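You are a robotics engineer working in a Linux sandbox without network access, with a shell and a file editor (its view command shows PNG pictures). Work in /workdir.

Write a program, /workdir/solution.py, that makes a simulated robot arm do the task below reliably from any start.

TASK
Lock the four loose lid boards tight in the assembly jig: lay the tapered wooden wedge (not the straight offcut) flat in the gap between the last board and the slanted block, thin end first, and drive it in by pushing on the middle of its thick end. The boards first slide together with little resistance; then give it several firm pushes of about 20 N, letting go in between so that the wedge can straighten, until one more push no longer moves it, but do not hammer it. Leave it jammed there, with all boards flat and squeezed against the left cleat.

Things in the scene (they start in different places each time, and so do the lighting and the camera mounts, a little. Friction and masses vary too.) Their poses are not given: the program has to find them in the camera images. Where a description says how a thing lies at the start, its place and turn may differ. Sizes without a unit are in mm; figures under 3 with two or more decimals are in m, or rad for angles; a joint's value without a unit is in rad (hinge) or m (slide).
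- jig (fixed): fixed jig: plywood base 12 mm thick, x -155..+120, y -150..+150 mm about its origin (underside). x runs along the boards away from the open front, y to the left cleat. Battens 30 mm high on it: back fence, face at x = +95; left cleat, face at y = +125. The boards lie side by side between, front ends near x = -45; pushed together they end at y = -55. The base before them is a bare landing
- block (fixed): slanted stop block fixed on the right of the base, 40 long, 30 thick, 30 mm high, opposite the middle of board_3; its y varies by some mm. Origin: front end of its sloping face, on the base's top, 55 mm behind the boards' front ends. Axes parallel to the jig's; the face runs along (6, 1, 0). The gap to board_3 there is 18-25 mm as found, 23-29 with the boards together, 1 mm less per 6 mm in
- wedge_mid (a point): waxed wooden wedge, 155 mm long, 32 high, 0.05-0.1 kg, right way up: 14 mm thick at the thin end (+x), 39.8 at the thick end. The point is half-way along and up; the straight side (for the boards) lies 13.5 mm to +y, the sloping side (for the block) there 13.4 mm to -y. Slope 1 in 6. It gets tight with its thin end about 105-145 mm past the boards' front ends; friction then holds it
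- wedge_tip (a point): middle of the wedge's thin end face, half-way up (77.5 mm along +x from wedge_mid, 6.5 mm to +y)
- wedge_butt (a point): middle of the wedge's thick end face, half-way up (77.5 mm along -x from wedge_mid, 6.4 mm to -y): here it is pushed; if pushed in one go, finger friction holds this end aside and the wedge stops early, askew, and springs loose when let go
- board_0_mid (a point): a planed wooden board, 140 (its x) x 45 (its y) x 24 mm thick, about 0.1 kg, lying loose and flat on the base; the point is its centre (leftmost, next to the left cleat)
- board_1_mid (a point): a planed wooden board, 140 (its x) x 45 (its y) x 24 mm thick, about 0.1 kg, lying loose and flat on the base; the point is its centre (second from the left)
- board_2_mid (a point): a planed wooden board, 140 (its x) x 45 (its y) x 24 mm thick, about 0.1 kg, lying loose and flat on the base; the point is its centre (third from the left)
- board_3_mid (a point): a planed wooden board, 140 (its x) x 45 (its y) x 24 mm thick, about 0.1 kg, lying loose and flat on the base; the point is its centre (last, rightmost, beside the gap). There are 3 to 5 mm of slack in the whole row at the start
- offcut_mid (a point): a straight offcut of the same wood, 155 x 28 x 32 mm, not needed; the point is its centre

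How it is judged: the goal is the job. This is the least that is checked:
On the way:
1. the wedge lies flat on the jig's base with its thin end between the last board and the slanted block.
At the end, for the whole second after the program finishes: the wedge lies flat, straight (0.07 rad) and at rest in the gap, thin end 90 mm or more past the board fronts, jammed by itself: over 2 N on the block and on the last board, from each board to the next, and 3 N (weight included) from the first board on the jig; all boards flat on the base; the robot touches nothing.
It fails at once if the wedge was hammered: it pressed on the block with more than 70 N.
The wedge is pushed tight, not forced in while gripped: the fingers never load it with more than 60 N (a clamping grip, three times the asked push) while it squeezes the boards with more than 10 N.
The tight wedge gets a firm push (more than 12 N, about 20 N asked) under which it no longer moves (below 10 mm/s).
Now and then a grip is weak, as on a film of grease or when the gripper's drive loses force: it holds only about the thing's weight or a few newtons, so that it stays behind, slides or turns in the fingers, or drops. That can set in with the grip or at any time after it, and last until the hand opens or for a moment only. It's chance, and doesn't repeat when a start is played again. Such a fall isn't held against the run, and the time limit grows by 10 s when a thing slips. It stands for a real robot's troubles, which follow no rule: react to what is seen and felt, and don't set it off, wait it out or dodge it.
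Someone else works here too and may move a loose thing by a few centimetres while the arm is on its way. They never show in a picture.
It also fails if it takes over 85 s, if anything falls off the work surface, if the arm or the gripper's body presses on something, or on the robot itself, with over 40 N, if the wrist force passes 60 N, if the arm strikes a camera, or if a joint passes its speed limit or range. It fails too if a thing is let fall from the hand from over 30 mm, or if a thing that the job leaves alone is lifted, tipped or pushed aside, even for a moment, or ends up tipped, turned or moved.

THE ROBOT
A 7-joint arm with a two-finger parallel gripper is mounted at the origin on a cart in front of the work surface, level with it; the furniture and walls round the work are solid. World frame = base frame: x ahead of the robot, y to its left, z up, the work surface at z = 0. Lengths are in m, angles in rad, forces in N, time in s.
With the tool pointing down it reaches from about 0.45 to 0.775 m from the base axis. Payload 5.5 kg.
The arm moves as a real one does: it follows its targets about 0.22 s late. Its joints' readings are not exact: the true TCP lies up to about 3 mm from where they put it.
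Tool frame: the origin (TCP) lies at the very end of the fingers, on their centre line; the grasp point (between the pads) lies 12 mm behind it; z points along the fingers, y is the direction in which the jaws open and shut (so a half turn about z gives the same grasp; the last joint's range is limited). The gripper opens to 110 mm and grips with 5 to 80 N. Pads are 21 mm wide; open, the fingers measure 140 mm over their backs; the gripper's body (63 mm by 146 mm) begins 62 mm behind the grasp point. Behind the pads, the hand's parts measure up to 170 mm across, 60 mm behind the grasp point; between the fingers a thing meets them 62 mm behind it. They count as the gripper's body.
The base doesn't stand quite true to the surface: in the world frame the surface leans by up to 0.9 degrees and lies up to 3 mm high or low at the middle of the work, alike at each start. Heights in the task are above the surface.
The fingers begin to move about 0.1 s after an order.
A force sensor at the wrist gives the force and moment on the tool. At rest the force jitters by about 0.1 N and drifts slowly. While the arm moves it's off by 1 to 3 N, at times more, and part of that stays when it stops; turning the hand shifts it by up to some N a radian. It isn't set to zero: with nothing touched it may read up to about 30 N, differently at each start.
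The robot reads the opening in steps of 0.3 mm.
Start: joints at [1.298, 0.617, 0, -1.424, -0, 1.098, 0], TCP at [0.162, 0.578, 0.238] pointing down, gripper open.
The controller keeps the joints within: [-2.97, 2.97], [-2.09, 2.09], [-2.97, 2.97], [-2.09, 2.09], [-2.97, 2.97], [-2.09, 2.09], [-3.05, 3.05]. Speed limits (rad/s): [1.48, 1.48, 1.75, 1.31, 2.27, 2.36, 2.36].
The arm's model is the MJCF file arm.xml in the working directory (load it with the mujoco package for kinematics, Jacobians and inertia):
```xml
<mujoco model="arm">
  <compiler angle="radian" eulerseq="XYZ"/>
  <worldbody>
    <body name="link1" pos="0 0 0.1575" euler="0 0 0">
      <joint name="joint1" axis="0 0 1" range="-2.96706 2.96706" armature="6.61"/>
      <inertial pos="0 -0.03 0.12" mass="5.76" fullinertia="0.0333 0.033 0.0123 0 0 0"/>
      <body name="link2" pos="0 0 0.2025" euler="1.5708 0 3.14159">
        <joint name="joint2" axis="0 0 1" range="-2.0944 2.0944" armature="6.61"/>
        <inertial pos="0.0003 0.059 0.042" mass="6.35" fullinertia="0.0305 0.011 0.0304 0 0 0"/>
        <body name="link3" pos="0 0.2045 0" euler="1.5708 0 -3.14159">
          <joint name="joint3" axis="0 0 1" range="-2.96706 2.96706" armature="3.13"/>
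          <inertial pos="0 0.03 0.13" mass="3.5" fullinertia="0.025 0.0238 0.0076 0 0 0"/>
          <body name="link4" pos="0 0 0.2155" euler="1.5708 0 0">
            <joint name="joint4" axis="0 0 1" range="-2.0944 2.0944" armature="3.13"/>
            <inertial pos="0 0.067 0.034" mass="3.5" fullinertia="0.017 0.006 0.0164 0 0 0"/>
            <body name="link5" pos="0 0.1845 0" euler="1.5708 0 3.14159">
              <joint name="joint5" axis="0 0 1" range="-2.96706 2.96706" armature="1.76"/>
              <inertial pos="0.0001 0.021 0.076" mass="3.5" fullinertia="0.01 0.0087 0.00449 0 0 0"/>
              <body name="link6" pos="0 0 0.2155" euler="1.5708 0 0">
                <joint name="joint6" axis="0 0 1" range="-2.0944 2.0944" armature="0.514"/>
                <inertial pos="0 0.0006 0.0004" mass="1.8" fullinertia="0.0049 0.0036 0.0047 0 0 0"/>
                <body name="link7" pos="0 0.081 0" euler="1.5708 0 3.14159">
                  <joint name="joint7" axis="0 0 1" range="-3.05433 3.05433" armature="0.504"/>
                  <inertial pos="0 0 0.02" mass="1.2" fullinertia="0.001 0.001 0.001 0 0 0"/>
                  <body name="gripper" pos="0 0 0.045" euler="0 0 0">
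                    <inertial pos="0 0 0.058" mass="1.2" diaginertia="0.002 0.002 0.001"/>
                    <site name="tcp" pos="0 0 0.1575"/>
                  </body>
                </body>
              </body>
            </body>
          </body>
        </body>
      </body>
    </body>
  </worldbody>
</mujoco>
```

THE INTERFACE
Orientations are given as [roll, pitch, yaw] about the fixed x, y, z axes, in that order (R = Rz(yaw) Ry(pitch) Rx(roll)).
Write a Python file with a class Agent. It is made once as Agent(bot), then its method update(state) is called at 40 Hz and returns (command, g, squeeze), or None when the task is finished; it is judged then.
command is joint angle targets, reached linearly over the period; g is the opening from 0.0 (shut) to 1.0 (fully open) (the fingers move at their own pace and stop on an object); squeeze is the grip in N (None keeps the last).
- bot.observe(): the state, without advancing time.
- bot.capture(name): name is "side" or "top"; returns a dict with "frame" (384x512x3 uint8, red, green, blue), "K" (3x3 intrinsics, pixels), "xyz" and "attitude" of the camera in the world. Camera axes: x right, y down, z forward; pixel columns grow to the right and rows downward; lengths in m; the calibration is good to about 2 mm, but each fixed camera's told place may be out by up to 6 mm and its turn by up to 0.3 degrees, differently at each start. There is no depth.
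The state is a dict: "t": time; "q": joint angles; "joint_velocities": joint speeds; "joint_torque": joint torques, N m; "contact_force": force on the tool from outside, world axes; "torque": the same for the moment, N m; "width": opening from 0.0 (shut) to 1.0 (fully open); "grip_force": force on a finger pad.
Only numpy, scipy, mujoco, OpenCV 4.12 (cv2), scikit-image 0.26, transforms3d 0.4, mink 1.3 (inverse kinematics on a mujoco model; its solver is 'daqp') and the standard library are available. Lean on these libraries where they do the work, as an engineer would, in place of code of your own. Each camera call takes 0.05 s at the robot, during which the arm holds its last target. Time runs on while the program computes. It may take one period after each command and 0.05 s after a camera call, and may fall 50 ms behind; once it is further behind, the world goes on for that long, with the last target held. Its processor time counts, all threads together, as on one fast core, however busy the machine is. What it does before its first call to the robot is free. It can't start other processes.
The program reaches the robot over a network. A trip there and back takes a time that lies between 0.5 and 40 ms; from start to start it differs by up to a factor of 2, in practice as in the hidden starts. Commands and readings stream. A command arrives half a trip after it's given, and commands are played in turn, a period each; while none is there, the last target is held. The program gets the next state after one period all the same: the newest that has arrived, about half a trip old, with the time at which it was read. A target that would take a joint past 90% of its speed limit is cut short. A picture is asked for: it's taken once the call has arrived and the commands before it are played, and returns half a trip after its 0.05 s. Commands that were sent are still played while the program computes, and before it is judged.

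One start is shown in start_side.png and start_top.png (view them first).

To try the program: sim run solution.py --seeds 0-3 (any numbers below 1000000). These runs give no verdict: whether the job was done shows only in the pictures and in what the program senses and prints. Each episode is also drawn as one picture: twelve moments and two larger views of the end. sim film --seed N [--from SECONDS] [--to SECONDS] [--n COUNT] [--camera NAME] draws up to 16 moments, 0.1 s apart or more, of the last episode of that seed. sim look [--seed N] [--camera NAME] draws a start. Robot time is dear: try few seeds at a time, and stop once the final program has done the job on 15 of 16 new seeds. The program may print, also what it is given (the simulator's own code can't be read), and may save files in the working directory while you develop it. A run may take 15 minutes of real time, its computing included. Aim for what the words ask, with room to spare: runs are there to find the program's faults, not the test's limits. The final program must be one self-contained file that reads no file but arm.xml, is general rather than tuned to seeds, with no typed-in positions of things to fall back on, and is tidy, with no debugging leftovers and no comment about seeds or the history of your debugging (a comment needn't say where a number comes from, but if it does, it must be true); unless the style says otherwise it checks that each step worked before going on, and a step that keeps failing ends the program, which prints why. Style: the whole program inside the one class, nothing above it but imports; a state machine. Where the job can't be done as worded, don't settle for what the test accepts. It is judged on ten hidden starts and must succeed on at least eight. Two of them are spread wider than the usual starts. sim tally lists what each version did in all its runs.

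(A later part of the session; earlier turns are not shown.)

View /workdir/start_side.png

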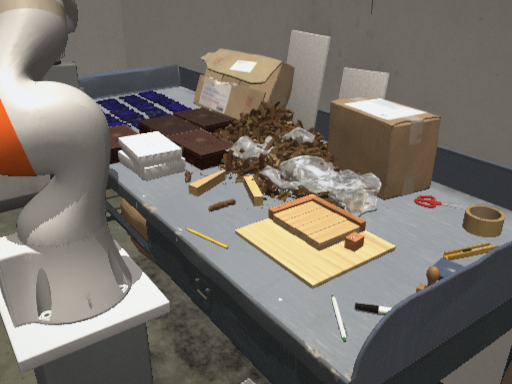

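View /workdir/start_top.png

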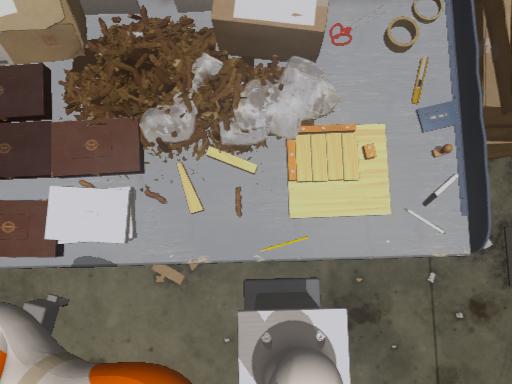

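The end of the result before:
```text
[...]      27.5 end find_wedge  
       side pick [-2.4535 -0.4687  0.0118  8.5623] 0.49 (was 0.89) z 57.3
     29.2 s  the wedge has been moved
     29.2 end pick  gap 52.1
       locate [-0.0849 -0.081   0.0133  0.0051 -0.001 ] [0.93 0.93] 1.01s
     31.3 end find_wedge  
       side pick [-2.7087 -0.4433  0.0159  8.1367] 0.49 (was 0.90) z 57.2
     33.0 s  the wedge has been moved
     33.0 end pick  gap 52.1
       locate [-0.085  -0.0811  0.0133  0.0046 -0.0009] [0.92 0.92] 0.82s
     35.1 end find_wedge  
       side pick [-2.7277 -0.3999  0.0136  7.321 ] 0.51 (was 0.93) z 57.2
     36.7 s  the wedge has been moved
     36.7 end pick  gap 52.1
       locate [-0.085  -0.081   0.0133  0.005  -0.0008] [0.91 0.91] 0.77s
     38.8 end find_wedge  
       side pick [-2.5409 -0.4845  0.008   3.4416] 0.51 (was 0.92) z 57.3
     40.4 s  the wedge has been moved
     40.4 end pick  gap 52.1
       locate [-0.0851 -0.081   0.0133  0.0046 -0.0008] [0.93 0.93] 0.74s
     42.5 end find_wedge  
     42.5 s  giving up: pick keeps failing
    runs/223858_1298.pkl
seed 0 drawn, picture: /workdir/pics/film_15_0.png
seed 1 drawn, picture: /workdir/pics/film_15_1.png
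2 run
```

```bash
cd /workdir; cat > show.py <<'E'
import sys,pickle,numpy as np,cv2
exec(open('solution.py').read())
src=open('t1.py').read();exec(src[src.index('def draw'):src.index('if __name')])
a=Agent.__new__(Agent);ims=[]
for f in sys.argv[1:]:
    f,*idx=f.split(':');R=pickle.load(open(f,'rb'))
    for i,s in enumerate(R['S']):
        if (idx and str(i) not in idx): continue
        p=s['p']
        im=np.hstack([draw(a,v,[a.place(p,a.prism(a.WEDGE,0,.032))] if p is not None else [],p[:3]+[0,0,.016] if p is not None else np.zeros(3),48 ,3+0) for v in s['v'].values()])
        cv2.putText(im,'%d %s %.1f'%(i,s['k'],s['t']),(3,14),0,.5,(0,0,255));ims.append(im)
ims+=[ims[0]*0]*(-len(ims)%3)
cv2.imwrite('z.png',np.vstack([np.hstack(ims[i:i+3]) for i in range(0,len(ims),3)]))
E
python show.py runs/223846_1299.pkl runs/223858_1298.pkl:1:2:3:4
python -c "
import numpy as np,pickle
np.set_printoptions(linewidth=200,suppress=True,precision=2)
L=pickle.load(open('runs/223846_1299.pkl','rb'))['L']
for a,b,k in((15.3,16.4,4),(20,24,4),(28.5,39.6,5)):
  for r in L[(L[:,0]>a)&(L[:,0]<b)][::k]: print(round(r[0],3),r[1:4]*1e3,r[5:8]*1e3,r[9:12],round(r[12]*1e3,1),round(r[13],1))
  print()
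"
```

View /workdir/z.png

View /workdir/pics/film_15_0.png

```text
15.325 [-63.7  428.92  16.25] [-63.69 428.93  21.14] [ 1.78  4.76 -7.72] 52.1 0.0
15.425 [-63.7  428.92  14.25] [-63.69 428.93  19.16] [ 2.24  4.79 -7.58] 52.1 0.0
15.525 [-63.7  428.92  12.25] [-63.69 428.92  17.18] [ 1.81  4.5  -7.79] 52.1 0.0
15.625 [-63.7  428.92  12.25] [-63.69 428.93  15.18] [ 2.73  4.97 -7.54] 52.1 0.0
15.725 [-63.7  428.92  12.25] [-63.72 428.91  13.54] [ 2.63  5.13 -7.81] 52.1 0.0
15.825 [-63.7  428.92  12.25] [-63.72 428.91  12.75] [ 2.05  5.   -7.89] 52.1 0.0
15.925 [-63.7  428.92  12.25] [-63.71 428.92  12.44] [ 1.94  5.18 -7.93] 52.1 0.0
16.025 [-63.7  428.92  12.25] [-63.7  428.92  12.32] [ 1.98  5.04 -7.61] 50.4 0.0
16.125 [-63.7  428.92  12.25] [-63.69 428.93  12.31] [ 1.52  4.9  -5.79] 30.7 14.9
16.225 [-63.7  428.92  12.25] [-63.68 428.93  12.31] [ 1.41  4.85 -5.81] 30.7 14.9
16.325 [-63.7  428.92  14.14] [-63.68 428.93  12.31] [ 1.28  4.78 -5.65] 30.7 14.9

20.025 [-101.03  -81.9    36.8 ] [-101.05  -81.89   39.74] [ 2.38  4.52 -8.27] 30.7 14.9
20.125 [-101.03  -81.9    35.6 ] [-101.05  -81.89   38.54] [ 2.34  4.56 -8.21] 30.7 14.9
20.225 [-101.03  -81.9    34.4 ] [-101.05  -81.89   37.34] [ 2.08  4.42 -8.48] 30.7 14.9
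20.325 [-101.03  -81.9    33.2 ] [-101.05  -81.9    36.14] [ 2.51  4.39 -8.47] 30.7 14.9
20.425 [-101.03  -81.9    32.  ] [-101.05  -81.89   34.94] [ 2.63  4.26 -8.52] 30.7 14.9
20.525 [-101.03  -81.9    30.8 ] [-101.05  -81.89   33.74] [ 2.7   4.1  -8.37] 30.7 14.9
20.625 [-101.03  -81.9    29.6 ] [-101.05  -81.89   32.54] [ 2.72  4.44 -8.71] 30.7 14.9
20.725 [-101.03  -81.9    28.4 ] [-101.05  -81.89   31.34] [ 2.47  4.63 -8.68] 30.7 14.9
20.825 [-101.03  -81.9    27.2 ] [-101.05  -81.89   30.14] [ 2.19  4.31 -8.15] 30.7 14.9
20.925 [-101.03  -81.9    26.  ] [-101.05  -81.89   28.94] [ 1.95  4.32 -8.78] 30.7 14.9
21.025 [-101.03  -81.9    24.8 ] [-101.05  -81.89   27.74] [ 2.17  4.6  -8.31] 30.7 14.9
21.125 [-101.03  -81.9    23.6 ] [-101.05  -81.89   26.54] [ 2.35  4.55 -8.31] 30.7 14.9
21.225 [-101.03  -81.9    26.41] [-101.04  -81.89   25.41] [-0.43  6.26  9.38] 30.7 14.9
21.325 [-101.03  -81.9    26.41] [-100.81  -81.88   24.6 ] [0.84 6.57 9.01] 30.7 14.9
21.425 [-101.03  -81.9    26.41] [-101.    -81.89   25.13] [ 2.32  5.   -8.32] 30.7 14.9
21.658 [-101.03  -81.9    26.41] [-101.04  -81.9    26.23] [ 2.32  4.81 -8.84] 30.7 14.9
21.758 [-100.06  -80.92   26.41] [-101.05  -81.9    26.33] [ 2.38  4.88 -8.72] 30.7 14.9
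21.858 [-96.43 -77.2   26.41] [-100.97  -81.81   26.36] [ 2.27  4.38 -8.67] 30.7 14.9
21.958 [-92.19 -72.74  26.41] [-99.96 -80.8   26.38] [ 1.84  4.57 -8.64] 30.7 14.9
22.058 [-89.8  -70.18  26.41] [-97.32 -78.11  26.39] [ 2.07  4.09 -8.24] 30.7 14.9
22.158 [-89.69 -70.06  26.41] [-93.97 -74.61  26.39] [ 2.23  4.73 -8.82] 30.7 14.9
22.258 [-89.29 -70.07  26.41] [-91.55 -72.02  26.39] [ 2.18  4.28 -8.27] 30.7 14.9
22.358 [-87.55 -70.09  26.41] [-90.42 -70.87  26.38] [ 1.99  4.12 -8.26] 30.7 14.9
22.458 [-84.63 -70.11  26.41] [-89.53 -70.42  26.38] [ 1.88  3.96 -8.32] 30.7 14.9
22.558 [-80.86 -70.14  26.41] [-88.   -70.26  26.39] [ 1.95  3.37 -8.46] 30.7 14.9
22.658 [-76.67 -70.14  26.41] [-85.54 -70.22  26.39] [ 1.63  3.37 -8.45] 30.7 14.9
22.758 [-72.54 -70.13  26.41] [-82.25 -70.22  26.38] [ 1.73  3.71 -8.03] 30.7 14.9
22.858 [-68.94 -70.11  26.41] [-78.43 -70.22  26.38] [ 2.28  4.   -8.6 ] 30.7 14.9
22.958 [-66.28 -70.08  26.41] [-74.49 -70.21  26.38] [ 1.79  3.47 -8.59] 30.7 14.9
23.058 [-64.87 -70.07  26.41] [-70.87 -70.19  26.38] [ 1.85  3.01 -7.91] 30.7 14.9
23.158 [-64.69 -70.06  26.41] [-67.98 -70.17  26.38] [ 1.93  3.64 -8.55] 30.7 14.9
23.258 [-64.69 -70.06  26.41] [-66.14 -70.16  26.38] [ 1.82  3.6  -8.19] 30.7 14.9
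23.358 [-64.69 -70.06  26.41] [-65.29 -70.15  26.38] [ 2.03  3.6  -8.47] 30.7 14.9
23.458 [-64.69 -70.06  26.41] [-64.93 -70.1   26.39] [ 2.25  4.66 -7.5 ] 36.6 0.0
23.558 [-64.69 -70.06  26.41] [-64.77 -70.06  26.4 ] [ 2.35  4.66 -7.57] 43.1 0.0
23.658 [-64.69 -70.06  26.41] [-64.72 -70.06  26.41] [ 2.24  4.51 -7.7 ] 43.9 0.0
23.758 [-64.69 -70.06  26.87] [-64.7  -70.06  26.41] [ 2.29  4.47 -7.66] 43.9 0.0
23.858 [-64.69 -70.06  37.21] [-64.7  -70.06  26.42] [ 2.25  4.44 -7.81] 43.9 0.0
23.958 [-64.69 -70.06  55.44] [-64.81 -70.04  28.09] [ 2.69  4.63 -9.58] 43.9 0.0

28.525 [-134.46  -77.35   20.  ] [-138.83  -77.7    20.  ] [ 2.35  4.09 -7.68] 0.6 0.0
28.65 [-132.21  -77.17   20.  ] [-136.63  -77.52   20.  ] [ 2.57  4.67 -7.39] 0.6 0.2
28.775 [-129.97  -76.99   20.  ] [-134.42  -77.34   19.99] [ 1.71  4.79 -7.31] 0.6 0.2
28.9 [-127.73  -76.81   20.  ] [-132.18  -77.16   19.99] [ 1.76  4.19 -7.13] 0.6 0.2
29.025 [-125.49  -76.63   20.  ] [-129.94  -76.99   19.99] [ 2.01  4.81 -7.09] 0.6 0.2
29.15 [-123.24  -76.45   20.  ] [-127.69  -76.81   20.  ] [ 2.12  3.92 -7.39] 0.6 0.2
29.275 [-121.    -76.28   20.  ] [-125.45  -76.63   19.99] [ 1.96  4.38 -7.55] 0.6 0.2
29.4 [-118.76  -76.1    20.  ] [-123.21  -76.45   19.99] [ 1.68  4.23 -7.49] 0.6 0.2
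29.525 [-116.51  -75.92   20.  ] [-120.97  -76.27   19.99] [ 1.52  4.8  -7.65] 0.6 0.2
29.65 [-114.27  -75.74   20.  ] [-118.72  -76.1    19.99] [ 1.98  4.43 -8.04] 0.6 0.2
29.775 [-112.03  -75.56   20.  ] [-116.48  -75.92   19.99] [ 1.59  4.88 -7.33] 0.6 0.2
29.9 [-110.93  -75.54   20.  ] [-114.24  -75.74   19.99] [ 1.86  4.76 -7.8 ] 0.6 0.2
30.025 [-109.93  -75.54   20.  ] [-112.38  -75.61   19.99] [ 1.99  4.25 -7.33] 0.6 0.2
30.15 [-108.93  -75.54   20.  ] [-111.07  -75.57   19.99] [ 1.87  4.24 -7.09] 0.6 0.2
30.275 [-107.93  -75.54   20.  ] [-109.97  -75.55   19.99] [ 2.05  4.34 -7.29] 0.6 0.2
30.4 [-106.93  -75.54   20.  ] [-108.94  -75.55   19.99] [ 2.23  4.32 -7.49] 0.6 0.2
30.525 [-105.93  -75.54   20.  ] [-107.94  -75.55   19.99] [ 2.16  4.05 -7.34] 0.6 0.2
30.65 [-104.93  -75.54   20.  ] [-106.93  -75.55   19.99] [ 1.89  4.21 -7.47] 0.6 0.2
30.775 [-103.93  -75.54   20.  ] [-105.94  -75.55   19.99] [ 1.81  4.44 -7.41] 0.6 0.2
30.9 [-102.93  -75.54   20.  ] [-104.93  -75.55   19.99] [ 1.89  4.07 -7.14] 0.6 0.2
31.025 [-101.93  -75.54   20.  ] [-103.93  -75.55   19.99] [ 2.06  4.06 -7.65] 0.6 0.2
31.15 [-100.93  -75.54   20.  ] [-102.94  -75.55   19.99] [ 1.98  4.08 -7.32] 0.6 0.2
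31.275 [-99.93 -75.54  20.  ] [-101.94  -75.55   19.99] [ 2.15  4.33 -7.94] 0.6 0.2
31.4 [-98.93 -75.54  20.  ] [-100.94  -75.55   19.99] [ 1.97  4.1  -7.68] 0.6 0.2
31.525 [-97.93 -75.54  20.  ] [-99.99 -75.54  19.98] [ 0.6   4.49 -6.6 ] 0.6 0.8
31.65 [-96.93 -75.54  20.  ] [-99.04 -75.51  19.98] [ 0.47  4.7  -6.26] 0.6 0.9
31.775 [-100.03  -75.54   20.  ] [-98.5  -75.44  19.91] [-7.02  5.37 -2.08] 0.6 4.6
31.9 [-102.47  -75.54   20.  ] [-98.47 -75.49  19.88] [ 0.36  5.13 -7.86] 0.6 1.2
32.025 [-102.59  -75.54   20.  ] [-100.12  -75.54   19.99] [ 2.28  4.73 -7.24] 0.6 0.0
32.15 [-102.59  -75.54   20.  ] [-101.73  -75.55   20.01] [ 2.14  4.34 -7.34] 0.6 0.0
32.275 [-102.59  -75.54   20.  ] [-102.33  -75.54   20.  ] [ 2.26  4.35 -7.61] 0.6 0.0
32.4 [-101.84  -75.54   20.  ] [-102.51  -75.54   20.  ] [ 2.21  4.61 -7.52] 0.6 0.0
32.525 [-101.09  -75.54   20.  ] [-102.29  -75.5    20.  ] [ 2.24  4.47 -7.49] 0.6 0.0
32.65 [-100.34  -75.54   20.  ] [-101.74  -75.54   20.  ] [ 2.4   3.98 -7.37] 0.6 0.0
32.775 [-99.59 -75.54  20.  ] [-101.04  -75.54   20.  ] [ 2.29  4.33 -6.86] 0.6 0.0
32.9 [-98.84 -75.54  20.  ] [-100.31  -75.54   20.  ] [ 1.98  4.32 -7.22] 0.6 0.0
33.025 [-98.09 -75.54  20.  ] [-99.56 -75.53  20.  ] [ 2.04  4.5  -7.25] 0.6 0.0
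33.15 [-97.34 -75.54  20.  ] [-98.82 -75.54  20.  ] [ 2.44  4.66 -7.45] 0.6 0.0
33.275 [-96.61 -75.54  20.  ] [-98.38 -75.51  19.95] [-3.    4.55 -4.05] 0.6 2.8
33.4 [-96.14 -75.54  20.  ] [-98.18 -75.5   19.88] [-10.33   4.13   0.55] 0.6 6.5
33.525 [-95.95 -75.54  20.  ] [-98.05 -75.5   19.8 ] [-16.77   3.94   4.45] 0.6 9.6
33.65 [-95.98 -75.54  20.  ] [-97.97 -75.49  19.75] [-20.47   3.76   6.94] 0.6 11.5
33.775 [-96.11 -75.54  20.  ] [-97.93 -75.49  19.73] [-21.63   3.67   7.39] 0.6 12.1
33.9 [-98.38 -75.54  20.  ] [-97.94 -75.5   19.73] [-21.27   3.61   6.99] 0.6 11.9
34.025 [-100.82  -75.54   20.  ] [-98.08 -75.57  19.76] [-10.23   3.08  -3.16] 0.6 6.3
34.15 [-100.94  -75.54   20.  ] [-98.76 -75.55  19.95] [ 2.78  4.54 -7.25] 0.6 0.0
34.275 [-100.94  -75.54   20.  ] [-100.14  -75.55   20.  ] [ 2.33  4.41 -7.53] 0.6 0.0
34.4 [-100.94  -75.54   20.  ] [-100.7   -75.54   20.  ] [ 2.68  4.28 -7.78] 0.6 0.0
34.525 [-100.19  -75.54   20.  ] [-100.86  -75.54   20.  ] [ 2.57  4.32 -7.35] 0.6 0.0
34.65 [-99.44 -75.54  20.  ] [-100.64  -75.5    20.  ] [ 2.63  4.42 -7.21] 0.6 0.0
34.775 [-98.69 -75.54  20.  ] [-100.09  -75.54   20.  ] [ 2.66  4.55 -7.26] 0.6 0.0
34.9 [-97.94 -75.54  20.  ] [-99.39 -75.54  20.  ] [ 2.32  4.39 -7.47] 0.6 0.0
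35.025 [-97.19 -75.54  20.  ] [-98.66 -75.54  20.  ] [ 2.54  4.56 -7.93] 0.6 0.0
35.15 [-96.47 -75.54  20.  ] [-98.19 -75.53  19.96] [-3.02  3.95 -4.46] 0.6 2.9
35.275 [-96.03 -75.54  20.  ] [-98.07 -75.52  19.87] [-11.11   3.56   0.57] 0.6 6.7
35.4 [-95.9  -75.54  20.  ] [-97.99 -75.5   19.79] [-17.47   3.4    4.8 ] 0.6 10.0
35.525 [-95.98 -75.54  20.  ] [-97.94 -75.5   19.74] [-21.07   3.21   7.22] 0.6 11.8
35.65 [-96.14 -75.54  20.  ] [-97.92 -75.5   19.72] [-21.71   3.13   6.8 ] 0.6 12.1
35.775 [-98.85 -75.54  20.  ] [-97.92 -75.51  19.72] [-20.72   3.09   5.74] 0.6 11.6
35.9 [-100.92  -75.54   20.  ] [-98.14 -75.58  19.76] [-5.44  2.91 -7.69] 0.6 3.9
36.025 [-100.92  -75.54   20.  ] [-99.08 -75.55  19.98] [ 2.39  4.   -6.72] 0.6 0.0
36.15 [-100.92  -75.54   20.  ] [-100.3   -75.54   20.  ] [ 2.27  4.45 -7.29] 0.6 0.0
36.275 [-100.77  -75.54   20.  ] [-100.73  -75.54   20.  ] [ 2.66  4.57 -7.39] 0.6 0.0
36.4 [-100.02  -75.54   20.  ] [-100.85  -75.54   20.  ] [ 2.53  4.55 -7.64] 0.6 0.0
36.525 [-99.27 -75.54  20.  ] [-100.53  -75.51   20.  ] [ 2.63  4.5  -7.5 ] 0.6 0.0
36.65 [-98.52 -75.54  20.  ] [-99.94 -75.54  20.  ] [ 2.17  4.46 -7.7 ] 0.6 0.0
36.775 [-97.77 -75.54  20.  ] [-99.23 -75.54  20.  ] [ 2.16  4.6  -7.48] 0.6 0.0
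36.9 [-97.02 -75.54  20.  ] [-98.49 -75.54  20.  ] [ 2.61  4.58 -7.45] 0.6 0.0
37.025 [-96.34 -75.54  20.  ] [-98.15 -75.52  19.94] [-4.74  4.14 -3.3 ] 0.6 3.6
37.15 [-95.96 -75.54  20.  ] [-98.04 -75.51  19.85] [-12.4    3.59   1.46] 0.6 7.4
37.275 [-95.88 -75.54  20.  ] [-97.96 -75.5   19.77] [-18.37   3.25   5.78] 0.6 10.5
37.4 [-95.99 -75.54  20.  ] [-97.92 -75.5   19.73] [-21.19   3.23   7.26] 0.6 11.9
37.525 [-96.16 -75.54  20.  ] [-97.91 -75.5   19.73] [-21.82   3.2    7.79] 0.6 12.2
37.65 [-99.41 -75.54  20.  ] [-97.91 -75.52  19.73] [-20.43   2.96   6.44] 0.6 11.6
37.775 [-100.91  -75.54   20.  ] [-98.23 -75.57  19.78] [-0.99  3.33 -9.41] 0.6 1.7
37.9 [-100.91  -75.54   20.  ] [-99.37 -75.55  20.  ] [ 2.09  4.02 -6.96] 0.6 0.0
38.025 [-100.91  -75.54   20.  ] [-100.42  -75.54   20.  ] [ 2.03  4.61 -7.53] 0.6 0.0
38.15 [-100.61  -75.54   20.  ] [-100.77  -75.54   20.  ] [ 2.33  4.3  -7.68] 0.6 0.0
38.275 [-99.86 -75.54  20.  ] [-100.82  -75.53   20.  ] [ 2.45  4.33 -7.79] 0.6 0.0
38.4 [-99.11 -75.54  20.  ] [-100.42  -75.52   20.  ] [ 2.48  4.12 -7.45] 0.6 0.0
38.525 [-98.36 -75.54  20.  ] [-99.79 -75.54  20.  ] [ 2.59  4.46 -7.53] 0.6 0.0
38.65 [-97.61 -75.54  20.  ] [-99.08 -75.54  20.  ] [ 2.32  4.57 -7.88] 0.6 0.0
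38.775 [-96.86 -75.54  20.  ] [-98.34 -75.54  20.  ] [ 2.6   4.42 -7.69] 0.6 0.0
38.9 [-96.22 -75.54  20.  ] [-98.12 -75.52  19.93] [-6.29  3.81 -2.54] 0.6 4.4
39.025 [-95.89 -75.54  20.  ] [-98.01 -75.51  19.83] [-13.61   3.72   1.56] 0.6 8.0
39.15 [-95.85 -75.54  20.  ] [-97.94 -75.5   19.76] [-19.01   3.89   3.09] 0.6 10.7
39.275 [-95.99 -75.54  20.  ] [-97.9  -75.5   19.72] [-21.82   3.67   6.08] 0.6 12.1
39.4 [-96.16 -75.54  20.  ] [-97.9  -75.5   19.72] [-22.05   3.7    7.04] 0.6 12.2
39.525 [-103.43  -75.54   20.  ] [-97.94 -75.56  19.72] [-18.     3.4    3.47] 0.6 10.3
```

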